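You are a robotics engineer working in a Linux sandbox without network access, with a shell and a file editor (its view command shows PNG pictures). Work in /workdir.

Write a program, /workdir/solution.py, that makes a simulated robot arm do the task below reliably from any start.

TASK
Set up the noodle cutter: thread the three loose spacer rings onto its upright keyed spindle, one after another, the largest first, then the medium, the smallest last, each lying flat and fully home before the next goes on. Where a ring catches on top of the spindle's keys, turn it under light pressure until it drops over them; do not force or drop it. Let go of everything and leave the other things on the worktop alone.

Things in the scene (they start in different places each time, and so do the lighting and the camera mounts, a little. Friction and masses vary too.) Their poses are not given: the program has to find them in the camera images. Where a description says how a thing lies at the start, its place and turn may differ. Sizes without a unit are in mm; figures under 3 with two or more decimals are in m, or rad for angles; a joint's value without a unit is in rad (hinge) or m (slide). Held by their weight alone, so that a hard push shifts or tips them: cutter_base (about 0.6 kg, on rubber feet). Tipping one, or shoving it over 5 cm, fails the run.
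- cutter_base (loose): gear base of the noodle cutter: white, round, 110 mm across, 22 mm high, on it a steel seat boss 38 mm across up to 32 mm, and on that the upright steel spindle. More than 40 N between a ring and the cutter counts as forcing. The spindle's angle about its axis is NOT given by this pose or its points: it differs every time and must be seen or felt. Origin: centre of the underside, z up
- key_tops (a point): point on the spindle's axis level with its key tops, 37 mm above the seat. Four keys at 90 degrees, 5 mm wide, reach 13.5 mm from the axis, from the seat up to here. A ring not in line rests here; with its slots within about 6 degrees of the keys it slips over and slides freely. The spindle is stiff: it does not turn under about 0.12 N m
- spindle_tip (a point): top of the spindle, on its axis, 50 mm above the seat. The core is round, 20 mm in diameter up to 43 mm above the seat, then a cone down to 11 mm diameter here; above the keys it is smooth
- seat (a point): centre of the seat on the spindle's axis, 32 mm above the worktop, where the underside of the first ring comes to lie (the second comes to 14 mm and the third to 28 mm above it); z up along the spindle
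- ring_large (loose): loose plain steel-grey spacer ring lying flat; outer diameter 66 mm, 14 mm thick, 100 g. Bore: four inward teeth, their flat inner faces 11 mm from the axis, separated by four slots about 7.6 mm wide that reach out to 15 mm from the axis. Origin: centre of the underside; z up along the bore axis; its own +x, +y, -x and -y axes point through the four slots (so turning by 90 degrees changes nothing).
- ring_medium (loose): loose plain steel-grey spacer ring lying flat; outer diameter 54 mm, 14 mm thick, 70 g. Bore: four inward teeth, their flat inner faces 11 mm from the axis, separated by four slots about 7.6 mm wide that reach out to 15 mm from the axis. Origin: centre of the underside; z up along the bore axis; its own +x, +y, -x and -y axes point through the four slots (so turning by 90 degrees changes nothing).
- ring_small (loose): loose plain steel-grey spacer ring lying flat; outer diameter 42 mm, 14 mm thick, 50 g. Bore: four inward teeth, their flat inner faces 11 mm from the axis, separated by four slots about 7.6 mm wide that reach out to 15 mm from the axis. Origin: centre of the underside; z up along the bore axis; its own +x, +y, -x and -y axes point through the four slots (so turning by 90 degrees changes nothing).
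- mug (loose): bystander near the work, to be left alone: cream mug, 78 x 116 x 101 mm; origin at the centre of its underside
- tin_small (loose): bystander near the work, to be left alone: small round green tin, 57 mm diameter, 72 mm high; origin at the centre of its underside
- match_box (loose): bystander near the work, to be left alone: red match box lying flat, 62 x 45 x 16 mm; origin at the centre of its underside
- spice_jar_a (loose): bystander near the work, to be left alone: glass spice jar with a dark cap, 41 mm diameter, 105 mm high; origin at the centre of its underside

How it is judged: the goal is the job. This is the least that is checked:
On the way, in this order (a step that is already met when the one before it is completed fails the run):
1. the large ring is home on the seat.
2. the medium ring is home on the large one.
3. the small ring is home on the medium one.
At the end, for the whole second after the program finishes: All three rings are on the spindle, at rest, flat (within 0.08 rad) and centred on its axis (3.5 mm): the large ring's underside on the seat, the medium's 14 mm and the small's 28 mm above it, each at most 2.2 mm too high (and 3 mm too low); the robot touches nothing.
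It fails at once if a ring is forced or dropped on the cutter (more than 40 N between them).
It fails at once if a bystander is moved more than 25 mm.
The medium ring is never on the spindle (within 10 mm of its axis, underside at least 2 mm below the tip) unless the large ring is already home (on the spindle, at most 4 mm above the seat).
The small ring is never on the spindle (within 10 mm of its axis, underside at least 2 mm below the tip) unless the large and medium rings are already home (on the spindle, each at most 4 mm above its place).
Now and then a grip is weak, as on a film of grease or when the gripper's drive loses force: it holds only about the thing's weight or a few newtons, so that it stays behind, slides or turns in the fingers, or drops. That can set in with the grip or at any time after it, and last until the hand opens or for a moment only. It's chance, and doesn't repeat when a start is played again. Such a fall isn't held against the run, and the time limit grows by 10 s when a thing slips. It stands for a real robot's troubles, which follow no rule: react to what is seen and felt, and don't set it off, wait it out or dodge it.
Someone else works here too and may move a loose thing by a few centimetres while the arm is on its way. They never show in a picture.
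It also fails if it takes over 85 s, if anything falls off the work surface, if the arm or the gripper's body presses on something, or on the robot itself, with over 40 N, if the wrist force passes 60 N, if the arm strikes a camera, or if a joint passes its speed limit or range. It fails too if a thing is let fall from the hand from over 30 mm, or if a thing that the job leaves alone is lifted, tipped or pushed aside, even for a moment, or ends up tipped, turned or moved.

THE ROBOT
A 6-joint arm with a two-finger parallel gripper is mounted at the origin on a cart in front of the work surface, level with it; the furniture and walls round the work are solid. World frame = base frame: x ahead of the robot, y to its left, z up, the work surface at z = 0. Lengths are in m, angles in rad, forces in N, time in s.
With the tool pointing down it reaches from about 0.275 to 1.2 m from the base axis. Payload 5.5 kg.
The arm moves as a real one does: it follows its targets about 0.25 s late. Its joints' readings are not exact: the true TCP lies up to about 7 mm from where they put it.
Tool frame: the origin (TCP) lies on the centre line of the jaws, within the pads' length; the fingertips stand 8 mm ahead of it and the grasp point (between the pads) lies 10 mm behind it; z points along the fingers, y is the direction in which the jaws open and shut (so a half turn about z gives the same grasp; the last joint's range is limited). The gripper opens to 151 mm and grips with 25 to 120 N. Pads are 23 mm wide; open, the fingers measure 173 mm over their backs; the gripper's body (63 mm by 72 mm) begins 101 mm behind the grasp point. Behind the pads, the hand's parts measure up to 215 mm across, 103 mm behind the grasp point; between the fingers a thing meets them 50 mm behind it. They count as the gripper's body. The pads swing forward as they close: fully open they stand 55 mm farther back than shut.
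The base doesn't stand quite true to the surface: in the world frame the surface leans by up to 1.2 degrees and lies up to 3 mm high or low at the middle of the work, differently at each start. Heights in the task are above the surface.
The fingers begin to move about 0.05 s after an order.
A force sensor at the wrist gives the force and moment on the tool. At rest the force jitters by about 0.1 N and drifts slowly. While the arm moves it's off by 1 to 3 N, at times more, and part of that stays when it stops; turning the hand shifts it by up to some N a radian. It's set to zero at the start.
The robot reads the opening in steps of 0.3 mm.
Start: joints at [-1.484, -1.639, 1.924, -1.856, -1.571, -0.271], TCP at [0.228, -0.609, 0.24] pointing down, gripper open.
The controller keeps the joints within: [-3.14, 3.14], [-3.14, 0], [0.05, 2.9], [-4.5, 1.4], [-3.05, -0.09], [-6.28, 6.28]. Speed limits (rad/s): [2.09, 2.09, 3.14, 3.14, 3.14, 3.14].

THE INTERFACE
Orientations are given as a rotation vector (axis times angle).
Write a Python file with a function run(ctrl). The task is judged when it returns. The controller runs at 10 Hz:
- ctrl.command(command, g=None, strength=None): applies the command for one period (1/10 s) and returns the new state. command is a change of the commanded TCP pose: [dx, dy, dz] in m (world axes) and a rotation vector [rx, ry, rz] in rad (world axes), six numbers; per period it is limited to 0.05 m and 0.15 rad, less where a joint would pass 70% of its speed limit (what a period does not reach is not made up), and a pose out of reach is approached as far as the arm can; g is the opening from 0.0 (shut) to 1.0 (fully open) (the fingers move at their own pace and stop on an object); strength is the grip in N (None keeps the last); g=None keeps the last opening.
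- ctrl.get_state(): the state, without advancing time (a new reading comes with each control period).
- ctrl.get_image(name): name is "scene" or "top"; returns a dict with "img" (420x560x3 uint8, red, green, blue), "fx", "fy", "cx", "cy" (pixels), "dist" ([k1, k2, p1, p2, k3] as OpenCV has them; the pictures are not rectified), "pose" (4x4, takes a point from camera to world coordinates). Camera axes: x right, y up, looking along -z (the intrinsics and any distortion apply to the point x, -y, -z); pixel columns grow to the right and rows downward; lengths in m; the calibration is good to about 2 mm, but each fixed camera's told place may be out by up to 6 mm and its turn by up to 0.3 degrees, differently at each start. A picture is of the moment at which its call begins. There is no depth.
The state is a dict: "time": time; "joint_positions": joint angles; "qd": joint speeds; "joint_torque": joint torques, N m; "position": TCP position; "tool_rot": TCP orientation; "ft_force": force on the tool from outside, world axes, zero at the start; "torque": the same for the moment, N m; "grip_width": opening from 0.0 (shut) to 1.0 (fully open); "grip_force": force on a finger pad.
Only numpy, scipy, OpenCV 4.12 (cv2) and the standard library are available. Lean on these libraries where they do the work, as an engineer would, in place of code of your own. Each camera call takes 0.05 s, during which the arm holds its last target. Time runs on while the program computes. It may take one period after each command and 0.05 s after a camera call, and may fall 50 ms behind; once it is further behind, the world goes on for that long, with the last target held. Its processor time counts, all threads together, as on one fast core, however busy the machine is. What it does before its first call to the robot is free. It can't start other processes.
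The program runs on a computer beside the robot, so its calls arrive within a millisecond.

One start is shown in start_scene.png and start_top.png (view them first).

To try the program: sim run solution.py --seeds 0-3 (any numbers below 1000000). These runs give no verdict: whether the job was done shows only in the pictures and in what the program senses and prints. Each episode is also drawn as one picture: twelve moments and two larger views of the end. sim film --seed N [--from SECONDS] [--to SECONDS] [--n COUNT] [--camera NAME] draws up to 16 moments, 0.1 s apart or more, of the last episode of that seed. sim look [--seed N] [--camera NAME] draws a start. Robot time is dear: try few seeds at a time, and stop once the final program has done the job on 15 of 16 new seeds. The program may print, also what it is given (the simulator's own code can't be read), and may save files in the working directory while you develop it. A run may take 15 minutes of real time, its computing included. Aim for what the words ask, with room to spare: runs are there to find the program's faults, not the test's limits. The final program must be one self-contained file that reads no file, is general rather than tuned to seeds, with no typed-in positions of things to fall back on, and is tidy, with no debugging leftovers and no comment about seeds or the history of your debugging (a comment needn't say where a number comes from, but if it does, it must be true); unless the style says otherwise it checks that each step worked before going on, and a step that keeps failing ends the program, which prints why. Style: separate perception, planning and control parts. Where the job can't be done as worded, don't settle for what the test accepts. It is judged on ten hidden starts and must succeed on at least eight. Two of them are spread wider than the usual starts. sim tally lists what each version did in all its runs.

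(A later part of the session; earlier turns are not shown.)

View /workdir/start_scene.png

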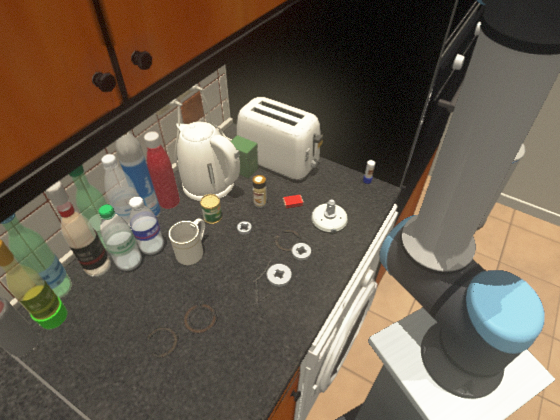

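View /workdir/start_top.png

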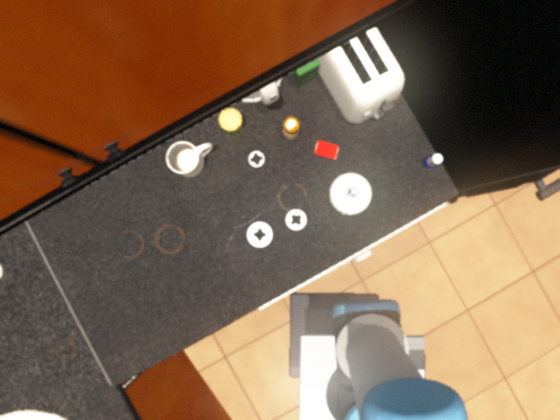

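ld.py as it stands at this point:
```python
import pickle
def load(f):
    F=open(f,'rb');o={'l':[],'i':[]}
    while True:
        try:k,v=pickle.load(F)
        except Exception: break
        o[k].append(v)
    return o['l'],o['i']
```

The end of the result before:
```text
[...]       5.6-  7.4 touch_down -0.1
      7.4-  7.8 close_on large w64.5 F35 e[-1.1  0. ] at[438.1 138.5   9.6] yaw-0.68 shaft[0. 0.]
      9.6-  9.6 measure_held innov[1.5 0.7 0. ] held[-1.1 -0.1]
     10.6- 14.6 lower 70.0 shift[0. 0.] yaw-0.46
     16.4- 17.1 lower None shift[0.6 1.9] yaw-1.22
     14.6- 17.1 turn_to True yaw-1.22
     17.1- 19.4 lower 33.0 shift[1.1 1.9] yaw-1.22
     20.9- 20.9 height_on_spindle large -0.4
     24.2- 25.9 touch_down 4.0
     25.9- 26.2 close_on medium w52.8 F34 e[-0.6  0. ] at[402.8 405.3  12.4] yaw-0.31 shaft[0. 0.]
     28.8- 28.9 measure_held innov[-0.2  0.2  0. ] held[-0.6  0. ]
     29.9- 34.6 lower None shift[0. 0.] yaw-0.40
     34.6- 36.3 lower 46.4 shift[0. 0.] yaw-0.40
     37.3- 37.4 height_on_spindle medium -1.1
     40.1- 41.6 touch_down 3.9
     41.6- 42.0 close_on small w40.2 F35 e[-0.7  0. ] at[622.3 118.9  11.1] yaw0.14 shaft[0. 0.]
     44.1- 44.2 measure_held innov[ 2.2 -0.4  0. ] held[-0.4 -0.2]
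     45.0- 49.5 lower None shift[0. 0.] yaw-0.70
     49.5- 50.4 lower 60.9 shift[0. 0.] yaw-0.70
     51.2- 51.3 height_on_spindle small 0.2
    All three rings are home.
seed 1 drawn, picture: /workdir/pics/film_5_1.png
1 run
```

View /workdir/pics/film_5_1.png

```bash
cd /workdir; cat > pl.py <<'E'
import sys,numpy as np,cv2
from ld import load
np.set_printoptions(precision=2,suppress=True,linewidth=200)
log,ims=load(f'data/r{sys.argv[1]}.pkl')
for a,b in zip(sys.argv[2::2],sys.argv[3::2]):
  for l in log:
    if float(a)<=l['time']<=float(b):
        w=np.r_[l['ft_force'],l['torque']]-l['zero']
        print('%.2f %-16s'%(l['time'],l['tag'][-16:]),l['position']*1e3,(l['position']-l['goal'][:3])*1e3,'yaw %.2f side'%l['goal'][3],np.array([-w[4],w[3]])/.37,'up %.1f tz %.3f w %.1f g %.0f'%(w[2],w[5],l['grip_width']*151,l['grip_force']))
  print()
E
python3 pl.py 6556 5.0 8.2 13.8 20 34 37 49 51
```

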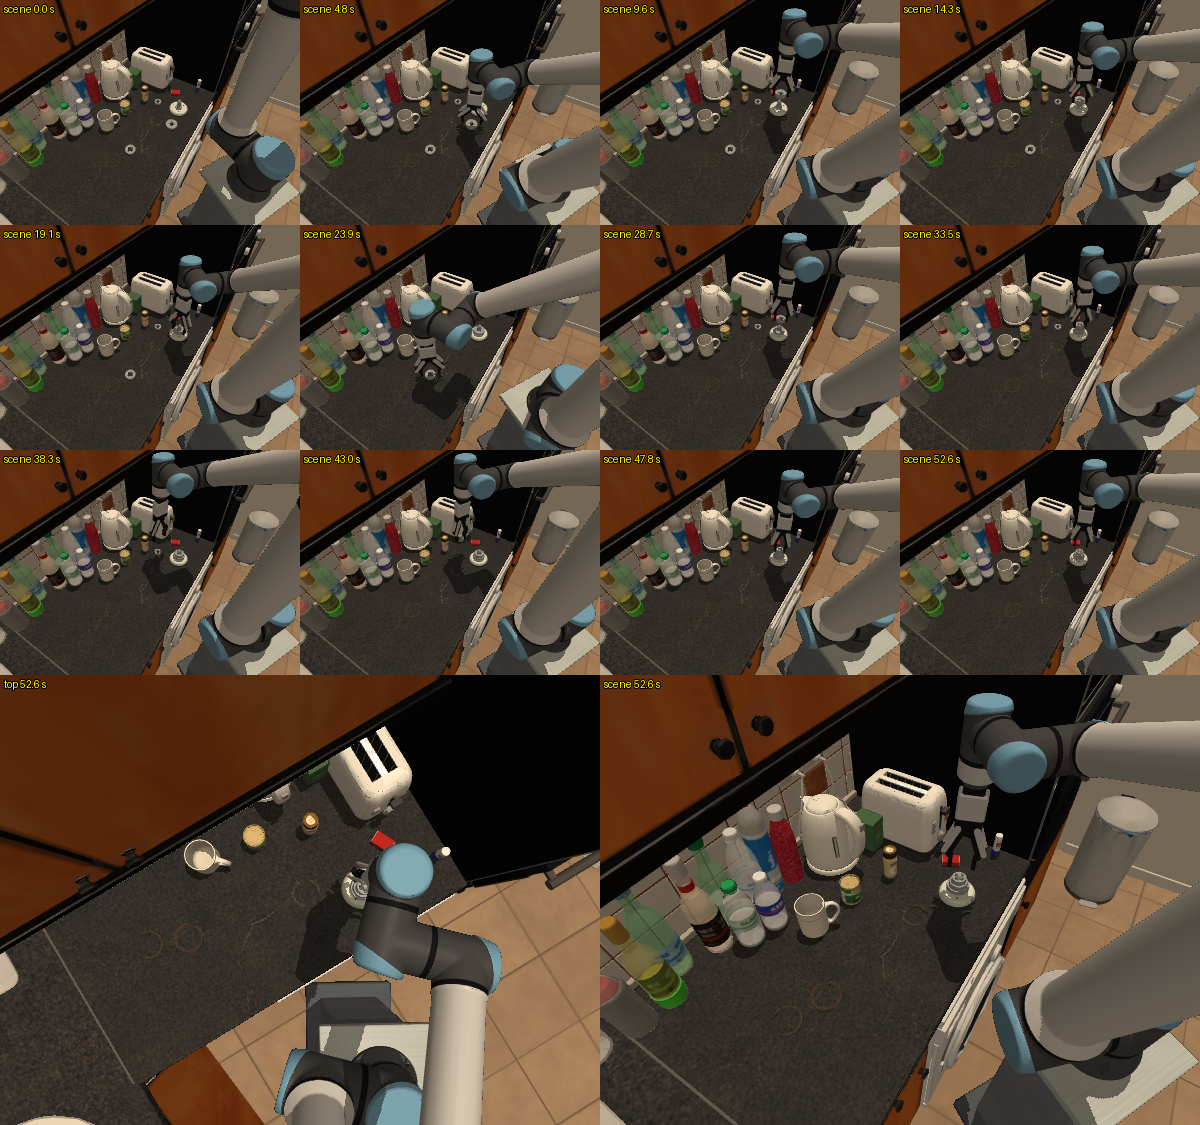

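```text
5.05 settle           [437.17 138.55  17.33] [ 0.09  0.   -0.06] yaw -0.68 side [0.07 0.05] up 0.2 tz -0.005 w 88.0 g 0
5.20 move             [437.25 138.54  17.5 ] [ 0.17 -0.01  0.12] yaw -0.68 side [0.06 0.02] up 0.6 tz -0.005 w 88.0 g 0
5.30 move             [437.27 138.55  15.48] [0.19 0.   0.1 ] yaw -0.68 side [0.04 0.04] up 0.8 tz 0.002 w 88.0 g 0
5.40 move             [437.24 138.55  11.51] [0.15 0.   0.12] yaw -0.68 side [0.08 0.02] up -0.1 tz 0.014 w 88.0 g 0
5.50 move             [437.09 138.56   7.49] [0.   0.01 0.1 ] yaw -0.68 side [0.07 0.02] up -0.2 tz -0.001 w 88.0 g 0
5.60                  [436.99 138.55   5.41] [-0.1  -0.    0.03] yaw -0.68 side [0.04 0.04] up -0.4 tz 0.006 w 88.0 g 0
5.70 touch_down       [437.04 138.56   5.25] [-0.05  0.01 -0.14] yaw -0.68 side [0.04 0.03] up 0.1 tz -0.004 w 88.0 g 0
5.80 touch_down       [437.11 138.55   5.08] [0.02 0.01 0.1 ] yaw -0.68 side [0.06 0.03] up 0.2 tz -0.005 w 88.0 g 0
5.90 touch_down       [437.07 138.55   4.62] [-0.01  0.    0.04] yaw -0.68 side [0.06 0.04] up 0.1 tz -0.004 w 88.0 g 0
6.00 touch_down       [437.04 138.56   4.18] [-0.04  0.01 -0.  ] yaw -0.68 side [0.05 0.02] up 0.3 tz -0.001 w 88.0 g 0
6.10 touch_down       [437.08 138.55   3.8 ] [0.   0.   0.02] yaw -0.68 side [0.07 0.04] up 0.3 tz -0.002 w 88.0 g 0
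6.20 touch_down       [437.08 138.55   3.38] [-0.01  0.   -0.  ] yaw -0.68 side [0.07 0.03] up 0.2 tz 0.001 w 88.0 g 0
6.30 touch_down       [437.07 138.55   2.98] [-0.02 -0.   -0.01] yaw -0.68 side [0.07 0.06] up -0.0 tz -0.003 w 88.0 g 0
6.40 touch_down       [437.09 138.55   2.59] [ 0. -0.  0.] yaw -0.68 side [0.06 0.04] up 0.3 tz 0.001 w 88.0 g 0
6.50 touch_down       [437.05 138.55   2.16] [-0.03  0.   -0.03] yaw -0.68 side [0.04 0.04] up -0.0 tz 0.002 w 88.0 g 0
6.60 touch_down       [437.07 138.55   1.78] [-0.02  0.   -0.  ] yaw -0.68 side [0.05 0.04] up -0.1 tz -0.001 w 88.0 g 0
6.70 touch_down       [437.09 138.56   1.4 ] [0.   0.01 0.01] yaw -0.68 side [0.07 0.03] up 0.2 tz -0.001 w 88.0 g 0
6.80 touch_down       [437.09 138.54   0.99] [ 0.01 -0.    0.  ] yaw -0.68 side [0.07 0.03] up -0.2 tz 0.001 w 88.0 g 0
6.90 touch_down       [437.1  138.55   0.6 ] [0.02 0.   0.02] yaw -0.68 side [0.04 0.04] up 0.0 tz 0.006 w 88.0 g 0
7.00 touch_down       [437.07 138.55   0.18] [-0.01  0.   -0.  ] yaw -0.68 side [0.07 0.01] up 0.2 tz 0.010 w 88.0 g 0
7.10 touch_down       [437.11 138.54  -0.17] [ 0.03 -0.01  0.04] yaw -0.68 side [-3.01 -0.  ] up 6.7 tz -0.101 w 88.0 g 3
7.20 touch_down       [437.15 138.54  -0.2 ] [ 0.07 -0.01  0.41] yaw -0.68 side [-5.7  0.2] up 9.8 tz -0.191 w 88.0 g 5
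7.30 touch_down/move  [436.98 138.55   1.07] [-0.11  0.    0.16] yaw -0.68 side [0.05 0.05] up -0.8 tz -0.000 w 88.0 g 0
7.40 touch_down/move  [437.04 138.56   4.8 ] [-0.05  0.01 -0.08] yaw -0.68 side [0.06 0.04] up 0.1 tz 0.001 w 88.0 g 0
7.50 close_on         [437.24 138.54   8.59] [ 0.16 -0.01 -0.26] yaw -0.68 side [0.08 0.06] up 1.0 tz 0.006 w 81.6 g 0
7.60 close_on         [437.31 138.52   9.15] [ 0.22 -0.03  0.31] yaw -0.68 side [0.21 2.53] up 15.9 tz 0.037 w 65.9 g 12
7.70 close_on         [438.04 138.47   9.54] [ 0.96 -0.08  0.7 ] yaw -0.68 side [-3.89  0.16] up 16.7 tz -0.003 w 64.5 g 35
7.80 close_on         [438.06 138.49   9.58] [ 0.98 -0.06  0.73] yaw -0.68 side [-3.19  0.13] up 15.5 tz -0.001 w 64.5 g 35
7.90 move             [437.81 138.48   9.92] [ 0.73 -0.06  1.07] yaw -0.68 side [ 0.26 -0.02] up -1.7 tz 0.005 w 64.3 g 38
8.00 move             [436.73 138.56  14.5 ] [-0.35  0.01  0.54] yaw -0.68 side [-0.08  0.06] up -2.7 tz 0.003 w 64.3 g 38
8.10 move             [437.1  138.52  29.41] [ 0.01 -0.03  0.09] yaw -0.68 side [-0.04  0.05] up -2.7 tz 0.001 w 64.3 g 38
8.20 move             [438.28 138.43  54.41] [ 1.19 -0.12 -0.51] yaw -0.68 side [0.05 0.06] up -3.4 tz 0.008 w 64.3 g 38

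13.85 lower            [515.87  38.89  80.55] [-0.11  0.02 -0.1 ] yaw -0.46 side [-0.   -0.01] up -0.3 tz -0.002 w 64.3 g 38
13.95 lower            [515.86  38.9   80.15] [-0.11  0.03 -0.1 ] yaw -0.46 side [-0.01  0.01] up -0.2 tz -0.005 w 64.3 g 38
14.05 lower            [515.84  38.9   79.75] [-0.12  0.03 -0.1 ] yaw -0.46 side [-0.01 -0.  ] up 0.0 tz 0.002 w 64.3 g 38
14.15 lower            [515.87  38.89  79.38] [-0.09  0.03 -0.07] yaw -0.46 side [0.01 0.01] up 0.0 tz -0.002 w 64.3 g 38
14.25 lower            [515.86  38.89  78.98] [-0.09  0.02 -0.08] yaw -0.46 side [0.01 0.  ] up 0.3 tz 0.005 w 64.3 g 38
14.35 lower            [515.86  38.9   78.58] [-0.09  0.03 -0.07] yaw -0.46 side [-0.    0.01] up 0.1 tz -0.007 w 64.3 g 38
14.45 lower            [515.93  38.87  78.25] [-0.01 -0.   -0.  ] yaw -0.46 side [-0.7   0.16] up 3.5 tz -0.007 w 64.3 g 38
14.55 lower            [516.15  38.82  78.14] [ 0.21 -0.05  0.29] yaw -0.46 side [-1.16  0.3 ] up 6.1 tz 0.003 w 64.3 g 38
14.65 turn_to          [516.17  38.82  78.25] [ 0.22 -0.05  0.2 ] yaw -0.46 side [-0.04  0.09] up 3.3 tz 0.007 w 64.3 g 38
14.75 turn_to          [516.13  38.8   78.27] [ 0.2  -0.03  0.21] yaw -0.50 side [0.09 0.04] up 2.8 tz 0.003 w 64.3 g 38
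14.85 turn_to          [516.1   38.75  78.25] [ 0.19 -0.05  0.2 ] yaw -0.54 side [0.06 0.07] up 4.2 tz 0.005 w 64.3 g 38
14.95 turn_to          [516.11  38.7   78.24] [ 0.23 -0.06  0.22] yaw -0.58 side [0.03 0.08] up 3.4 tz 0.005 w 64.3 g 38
15.05 turn_to          [516.08  38.66  78.23] [ 0.23 -0.07  0.22] yaw -0.62 side [0.06 0.06] up 3.7 tz 0.005 w 64.3 g 38
15.15 turn_to          [516.07  38.64  78.22] [ 0.24 -0.05  0.22] yaw -0.66 side [0.03 0.03] up 3.8 tz -0.008 w 64.3 g 38
15.25 turn_to          [516.06  38.6   78.24] [ 0.26 -0.06  0.25] yaw -0.70 side [-0.    0.05] up 3.3 tz 0.001 w 64.3 g 38
15.35 turn_to          [516.03  38.55  78.21] [ 0.25 -0.07  0.24] yaw -0.74 side [0.01 0.05] up 3.9 tz -0.004 w 64.3 g 38
15.45 turn_to          [515.98  38.52  78.18] [ 0.24 -0.07  0.22] yaw -0.78 side [0.   0.23] up 4.2 tz -0.005 w 64.3 g 38
15.55 turn_to          [515.96  38.53  78.17] [ 0.24 -0.03  0.22] yaw -0.82 side [-0.    0.77] up 3.9 tz 0.002 w 64.3 g 38
15.65 turn_to          [515.93  38.55  78.17] [0.24 0.02 0.23] yaw -0.86 side [0.05 1.26] up 3.5 tz -0.000 w 64.3 g 38
15.75 turn_to          [515.87  38.56  78.12] [0.22 0.05 0.2 ] yaw -0.90 side [0.12 1.74] up 3.0 tz 0.001 w 64.3 g 38
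15.85 turn_to          [515.84  38.6   78.11] [0.22 0.13 0.2 ] yaw -0.94 side [0.19 2.  ] up 3.8 tz -0.004 w 64.3 g 38
15.95 turn_to          [515.81  38.81  78.08] [0.21 0.11 0.19] yaw -0.98 side [0.18 1.44] up 3.5 tz -0.011 w 64.3 g 38
16.05 turn_to          [515.73  38.95  78.02] [0.16 0.02 0.15] yaw -1.02 side [0.11 0.82] up 2.6 tz -0.010 w 64.3 g 38
16.15 turn_to          [515.65  38.97  77.97] [0.11 0.07 0.11] yaw -1.06 side [0.22 1.31] up 1.9 tz -0.009 w 64.3 g 38
16.25 turn_to          [515.6   39.02  77.92] [0.1  0.14 0.08] yaw -1.10 side [0.42 1.84] up 1.3 tz -0.006 w 64.3 g 38
16.35 turn_to          [515.56  39.22  77.85] [0.06 0.11 0.04] yaw -1.14 side [0.41 1.46] up 1.2 tz -0.004 w 64.3 g 38
16.45 turn_to          [515.54  39.46  77.78] [0.02 0.12 0.01] yaw -1.18 side [0.31 1.09] up 0.5 tz -0.009 w 64.3 g 38
16.55 turn_to/lower    [515.51  39.65  77.67] [-0.03  0.08 -0.06] yaw -1.22 side [0.49 0.63] up -0.2 tz -0.026 w 64.3 g 38
16.65 turn_to/lower    [515.59  39.83  77.4 ] [-0.03  0.02 -0.03] yaw -1.22 side [0.19 0.03] up 0.2 tz -0.016 w 64.3 g 38
16.75 turn_to/lower    [515.68  40.05  76.98] [-0.08  0.05 -0.07] yaw -1.22 side [ 0.14 -0.02] up 0.4 tz -0.016 w 64.3 g 38
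16.85 turn_to/lower    [515.81  40.2   76.57] [-0.1  -0.01 -0.08] yaw -1.22 side [0.04 0.03] up -0.0 tz -0.021 w 64.3 g 38
16.95 turn_to/lower    [515.83  40.24  76.17] [-0.07  0.03 -0.08] yaw -1.22 side [0.02 0.02] up 0.3 tz -0.011 w 64.3 g 38
17.05 turn_to/lower    [515.8   40.23  75.76] [-0.1   0.03 -0.09] yaw -1.22 side [ 0.02 -0.  ] up 0.2 tz -0.023 w 64.3 g 38
17.15 lower            [515.83  40.22  75.23] [-0.07  0.01 -0.22] yaw -1.22 side [-0.01  0.01] up 0.4 tz -0.025 w 64.3 g 38
17.25 lower            [515.85  40.22  73.46] [-0.03  0.01  0.01] yaw -1.22 side [0.01 0.01] up -0.3 tz -0.015 w 64.3 g 38
17.35 lower            [515.77  40.25  71.31] [-0.08  0.03 -0.14] yaw -1.22 side [0.07 0.01] up -0.8 tz -0.008 w 64.3 g 38
17.45 lower            [515.74  40.25  69.32] [-0.09  0.03 -0.12] yaw -1.22 side [ 0.1  -0.01] up 0.3 tz -0.010 w 64.3 g 38
17.55 lower            [515.74  40.26  67.36] [-0.07  0.03 -0.09] yaw -1.22 side [0.11 0.02] up -0.5 tz -0.015 w 64.3 g 38
17.65 lower            [515.72  40.28  65.36] [-0.07  0.04 -0.09] yaw -1.22 side [0.12 0.01] up -0.2 tz -0.015 w 64.3 g 38
17.75 lower            [515.7   40.27  63.37] [-0.07  0.03 -0.08] yaw -1.22 side [0.13 0.01] up 0.2 tz -0.010 w 64.3 g 38
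17.85 lower            [515.68  40.28  61.36] [-0.07  0.03 -0.08] yaw -1.22 side [0.15 0.03] up 0.3 tz -0.007 w 64.3 g 38
17.95 lower            [515.67  40.28  59.38] [-0.05  0.02 -0.07] yaw -1.22 side [0.17 0.03] up -0.2 tz -0.024 w 64.3 g 38
18.05 lower            [515.64  40.29  57.37] [-0.07  0.03 -0.08] yaw -1.22 side [0.16 0.03] up 0.0 tz -0.018 w 64.3 g 38
18.15 lower            [515.61  40.29  55.36] [-0.08  0.02 -0.09] yaw -1.22 side [0.16 0.01] up 0.0 tz -0.010 w 64.3 g 38
18.25 lower            [515.6   40.3   53.38] [-0.06  0.03 -0.07] yaw -1.22 side [0.17 0.01] up 0.6 tz -0.005 w 64.3 g 38
18.35 lower            [515.58  40.31  51.39] [-0.06  0.03 -0.06] yaw -1.22 side [0.19 0.03] up 0.3 tz -0.017 w 64.3 g 38
18.45 lower            [515.57  40.31  49.39] [-0.04  0.02 -0.06] yaw -1.22 side [0.17 0.02] up 0.2 tz -0.021 w 64.3 g 38
18.55 lower            [515.52  40.31  47.36] [-0.08  0.02 -0.09] yaw -1.22 side [0.18 0.02] up 0.4 tz -0.008 w 64.3 g 38
18.65 lower            [515.52  40.32  45.39] [-0.05  0.02 -0.06] yaw -1.22 side [0.19 0.01] up -0.2 tz -0.010 w 64.3 g 38
18.75 lower            [515.46  40.33  43.5 ] [-0.09  0.03  0.05] yaw -1.22 side [0.34 0.05] up 0.1 tz -0.009 w 64.3 g 38
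18.85 lower            [515.44  40.33  42.64] [-0.11  0.02 -0.11] yaw -1.22 side [0.35 0.04] up -0.0 tz -0.005 w 64.3 g 38
18.95 lower            [515.47  40.35  42.29] [-0.07  0.04 -0.06] yaw -1.22 side [0.17 0.01] up -0.2 tz -0.016 w 64.3 g 38
19.05 lower            [515.66  40.39  41.89] [-0.12  0.05 -0.06] yaw -1.22 side [0.01 0.01] up -0.3 tz -0.010 w 64.3 g 38
19.15 lower            [515.9   40.41  41.49] [-0.12  0.04 -0.05] yaw -1.22 side [-0.12  0.04] up 0.2 tz -0.010 w 64.3 g 38
19.25 lower            [516.17  40.32  41.29] [ 0.15 -0.05  0.14] yaw -1.22 side [-1.48  0.21] up 7.3 tz -0.017 w 64.3 g 38
19.35 lower            [516.45  40.25  41.24] [ 0.43 -0.12  0.49] yaw -1.22 side [-2.04  0.3 ] up 9.7 tz -0.018 w 64.3 g 39
19.45                  [516.18  40.32  41.22] [ 0.16 -0.05  0.13] yaw -1.22 side [-0.08  0.01] up 1.2 tz -0.011 w 70.7 g 0
19.55                  [516.05  40.36  41.17] [ 0.03 -0.01  0.07] yaw -1.22 side [-0.02  0.02] up 0.9 tz -0.014 w 77.9 g 0
19.65                  [516.01  40.38  41.1 ] [-0.01  0.01  0.01] yaw -1.22 side [ 0.01 -0.02] up 1.0 tz -0.008 w 77.9 g 0
19.75 move             [515.88  40.4   41.53] [-0.14  0.03  0.44] yaw -1.22 side [ 0.03 -0.  ] up 0.0 tz -0.012 w 77.9 g 0
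19.85 move             [515.73  40.44  46.67] [-0.29  0.07  0.56] yaw -1.22 side [-0.04  0.04] up -1.6 tz -0.010 w 77.9 g 0
19.95 move             [516.    40.35  61.33] [-0.02 -0.02  0.17] yaw -1.22 side [-0.06  0.03] up -1.3 tz -0.009 w 77.9 g 0

34.00 lower            [517.32  38.45  79.8 ] [-0.07  0.01 -0.05] yaw -0.40 side [ 0.03 -0.01] up 0.2 tz -0.001 w 52.5 g 37
34.10 lower            [517.31  38.45  79.39] [-0.08  0.02 -0.06] yaw -0.40 side [ 0.02 -0.  ] up -0.0 tz -0.003 w 52.5 g 37
34.20 lower            [517.3   38.45  78.99] [-0.09  0.01 -0.06] yaw -0.40 side [0.03 0.  ] up 0.0 tz 0.007 w 52.5 g 37
34.30 lower            [517.28  38.48  78.57] [-0.1   0.05 -0.08] yaw -0.40 side [0.03 0.01] up 0.3 tz 0.001 w 52.5 g 37
34.40 lower            [517.3   38.46  78.17] [-0.08  0.02 -0.08] yaw -0.40 side [ 0.02 -0.  ] up -0.1 tz -0.000 w 52.5 g 37
34.50 lower            [517.29  38.47  77.79] [-0.08  0.03 -0.06] yaw -0.40 side [ 0.03 -0.02] up 0.4 tz 0.006 w 52.5 g 37
34.60 lower            [517.3   38.46  77.39] [-0.08  0.02 -0.06] yaw -0.40 side [ 0.02 -0.01] up 0.4 tz 0.002 w 52.5 g 37
34.70 lower            [517.32  38.46  76.85] [-0.05  0.02 -0.21] yaw -0.40 side [ 0.03 -0.  ] up 0.8 tz 0.007 w 52.5 g 37
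34.80 lower            [517.36  38.45  75.1 ] [0.01 0.   0.04] yaw -0.40 side [ 0.04 -0.01] up 0.4 tz 0.013 w 52.5 g 37
34.90 lower            [517.27  38.46  72.95] [-0.07  0.02 -0.11] yaw -0.40 side [0.03 0.02] up -0.2 tz 0.013 w 52.5 g 37
35.00 lower            [517.23  38.46  70.93] [-0.09  0.02 -0.12] yaw -0.40 side [0.01 0.01] up 0.7 tz 0.007 w 52.5 g 37
35.10 lower            [517.25  38.46  68.97] [-0.05  0.01 -0.09] yaw -0.40 side [ 0.05 -0.  ] up 0.8 tz 0.010 w 52.5 g 37
35.20 lower            [517.21  38.48  66.96] [-0.08  0.03 -0.09] yaw -0.40 side [ 0.04 -0.01] up 0.3 tz 0.011 w 52.5 g 37
35.30 lower            [517.18  38.49  64.96] [-0.09  0.03 -0.09] yaw -0.40 side [ 0.02 -0.  ] up 0.2 tz 0.007 w 52.5 g 37
35.40 lower            [517.18  38.47  62.96] [-0.08  0.01 -0.09] yaw -0.40 side [0.03 0.01] up -0.0 tz 0.005 w 52.5 g 37
35.50 lower            [517.14  38.49  61.03] [-0.1   0.03 -0.02] yaw -0.40 side [0.02 0.  ] up 0.3 tz 0.006 w 52.5 g 37
35.60 lower            [517.1   38.49  59.79] [-0.13  0.03 -0.06] yaw -0.40 side [0.01 0.03] up 0.1 tz 0.000 w 52.5 g 37
35.70 lower            [517.11  38.5   59.34] [-0.13  0.04 -0.11] yaw -0.40 side [0.02 0.01] up 0.4 tz 0.007 w 52.5 g 37
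35.80 lower            [517.14  38.49  59.01] [-0.09  0.03 -0.04] yaw -0.40 side [0.03 0.  ] up 0.3 tz 0.007 w 52.5 g 37
35.90 lower            [517.16  38.47  58.61] [-0.07  0.01 -0.04] yaw -0.40 side [ 0.03 -0.01] up 0.5 tz 0.001 w 52.5 g 37
36.00 lower            [517.14  38.48  58.19] [-0.08  0.02 -0.06] yaw -0.40 side [0.01 0.  ] up 0.5 tz 0.005 w 52.5 g 37
36.10 lower            [517.13  38.49  57.79] [-0.09  0.03 -0.06] yaw -0.40 side [0.03 0.  ] up 0.3 tz 0.006 w 52.5 g 37
36.20 lower            [517.26  38.43  57.5 ] [ 0.04 -0.03  0.05] yaw -0.40 side [-0.83 -0.03] up 4.6 tz -0.003 w 52.5 g 37
36.30 lower            [517.53  38.36  57.43] [ 0.32 -0.1   0.38] yaw -0.40 side [-1.2   0.01] up 7.4 tz -0.003 w 52.5 g 37
36.40                  [517.34  38.43  57.4 ] [ 0.12 -0.04  0.1 ] yaw -0.40 side [-0.03  0.04] up 1.4 tz -0.000 w 58.9 g 0
36.50                  [517.24  38.46  57.35] [0.02 0.   0.05] yaw -0.40 side [ 0.02 -0.01] up 1.1 tz 0.002 w 65.9 g 0
36.60                  [517.2   38.47  57.31] [-0.01  0.01  0.01] yaw -0.40 side [0.05 0.01] up 1.1 tz -0.003 w 65.9 g 0
36.70 move             [517.1   38.5   57.67] [-0.11  0.03  0.37] yaw -0.40 side [-0.01  0.02] up 0.9 tz -0.000 w 65.9 g 0
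36.80 move             [516.98  38.52  61.88] [-0.23  0.05  0.48] yaw -0.40 side [-0.02  0.04] up -2.2 tz 0.006 w 65.9 g 0
36.90 move             [517.12  38.49  73.88] [-0.1   0.03  0.18] yaw -0.40 side [-0.01  0.01] up -1.0 tz 0.007 w 65.9 g 0
37.00 move             [517.84  38.29  93.7 ] [ 0.62 -0.17 -0.5 ] yaw -0.40 side [ 0.07 -0.01] up 2.0 tz 0.002 w 65.9 g 0

49.05 lower            [516.94  38.64  81.26] [-0.04  0.01 -0.02] yaw -0.70 side [ 0.04 -0.02] up 0.5 tz 0.001 w 39.9 g 36
49.15 lower            [516.94  38.64  80.85] [-0.04  0.01 -0.03] yaw -0.70 side [ 0.03 -0.02] up 0.5 tz -0.003 w 39.9 g 36
49.25 lower            [516.94  38.62  80.46] [-0.04 -0.01 -0.02] yaw -0.70 side [ 0.04 -0.  ] up 0.5 tz 0.005 w 39.9 g 36
49.35 lower            [516.93  38.64  80.04] [-0.04  0.01 -0.04] yaw -0.70 side [-0.   -0.01] up 0.2 tz -0.001 w 39.9 g 36
49.45 lower            [516.93  38.65  79.66] [-0.03  0.02 -0.02] yaw -0.70 side [ 0.03 -0.01] up 0.1 tz -0.004 w 39.9 g 36
49.55 lower            [516.92  38.64  79.25] [-0.04  0.01 -0.03] yaw -0.70 side [ 0.04 -0.  ] up 0.3 tz 0.010 w 39.9 g 36
49.65 lower            [516.94  38.62  78.7 ] [-0.01 -0.   -0.18] yaw -0.70 side [ 0.03 -0.03] up 0.3 tz 0.001 w 39.9 g 36
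49.75 lower            [516.97  38.61  76.95] [ 0.04 -0.01  0.07] yaw -0.70 side [ 0.04 -0.02] up 0.4 tz -0.006 w 39.9 g 36
49.85 lower            [516.85  38.63  74.96] [-0.05  0.01  0.08] yaw -0.70 side [ 0. -0.] up -0.1 tz 0.002 w 39.9 g 36
49.95 lower            [516.79  38.66  74.31] [-0.11  0.04 -0.17] yaw -0.70 side [ 0.02 -0.02] up 0.5 tz -0.002 w 39.9 g 36
50.05 lower            [516.86  38.65  74.08] [-0.03  0.02 -0.  ] yaw -0.70 side [0.01 0.01] up 0.4 tz -0.008 w 39.9 g 36
50.15 lower            [516.86  38.63  73.67] [-0.03 -0.   -0.01] yaw -0.70 side [ 0.03 -0.02] up 0.4 tz -0.002 w 39.9 g 36
50.25 lower            [516.9   38.61  73.33] [ 0.02 -0.02  0.05] yaw -0.70 side [-0.69 -0.08] up 3.9 tz -0.007 w 39.9 g 36
50.35 lower            [517.13  38.54  73.23] [ 0.26 -0.09  0.35] yaw -0.70 side [-1.83  0.06] up 7.1 tz -0.019 w 39.9 g 36
50.45                  [516.96  38.61  73.21] [ 0.09 -0.02  0.08] yaw -0.70 side [-0.03  0.  ] up 1.0 tz -0.014 w 46.4 g 0
50.55                  [516.89  38.63  73.19] [0.01 0.   0.06] yaw -0.70 side [ 0.04 -0.01] up 1.1 tz -0.007 w 53.9 g 0
50.65                  [516.89  38.62  73.15] [ 0.01 -0.01  0.02] yaw -0.70 side [ 0.02 -0.02] up 1.1 tz 0.001 w 53.9 g 0
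50.75 move             [516.75  38.66  73.54] [-0.13  0.03  0.41] yaw -0.70 side [ 0.03 -0.02] up -0.1 tz -0.006 w 53.9 g 0
50.85 move             [516.57  38.69  78.42] [-0.31  0.06  0.5 ] yaw -0.70 side [-0.05  0.  ] up -1.5 tz -0.005 w 53.9 g 0
50.95 move             [516.86  38.63  92.06] [-0.01 -0.   -0.23] yaw -0.70 side [ 0.02 -0.  ] up 0.1 tz 0.000 w 53.9 g 0
```

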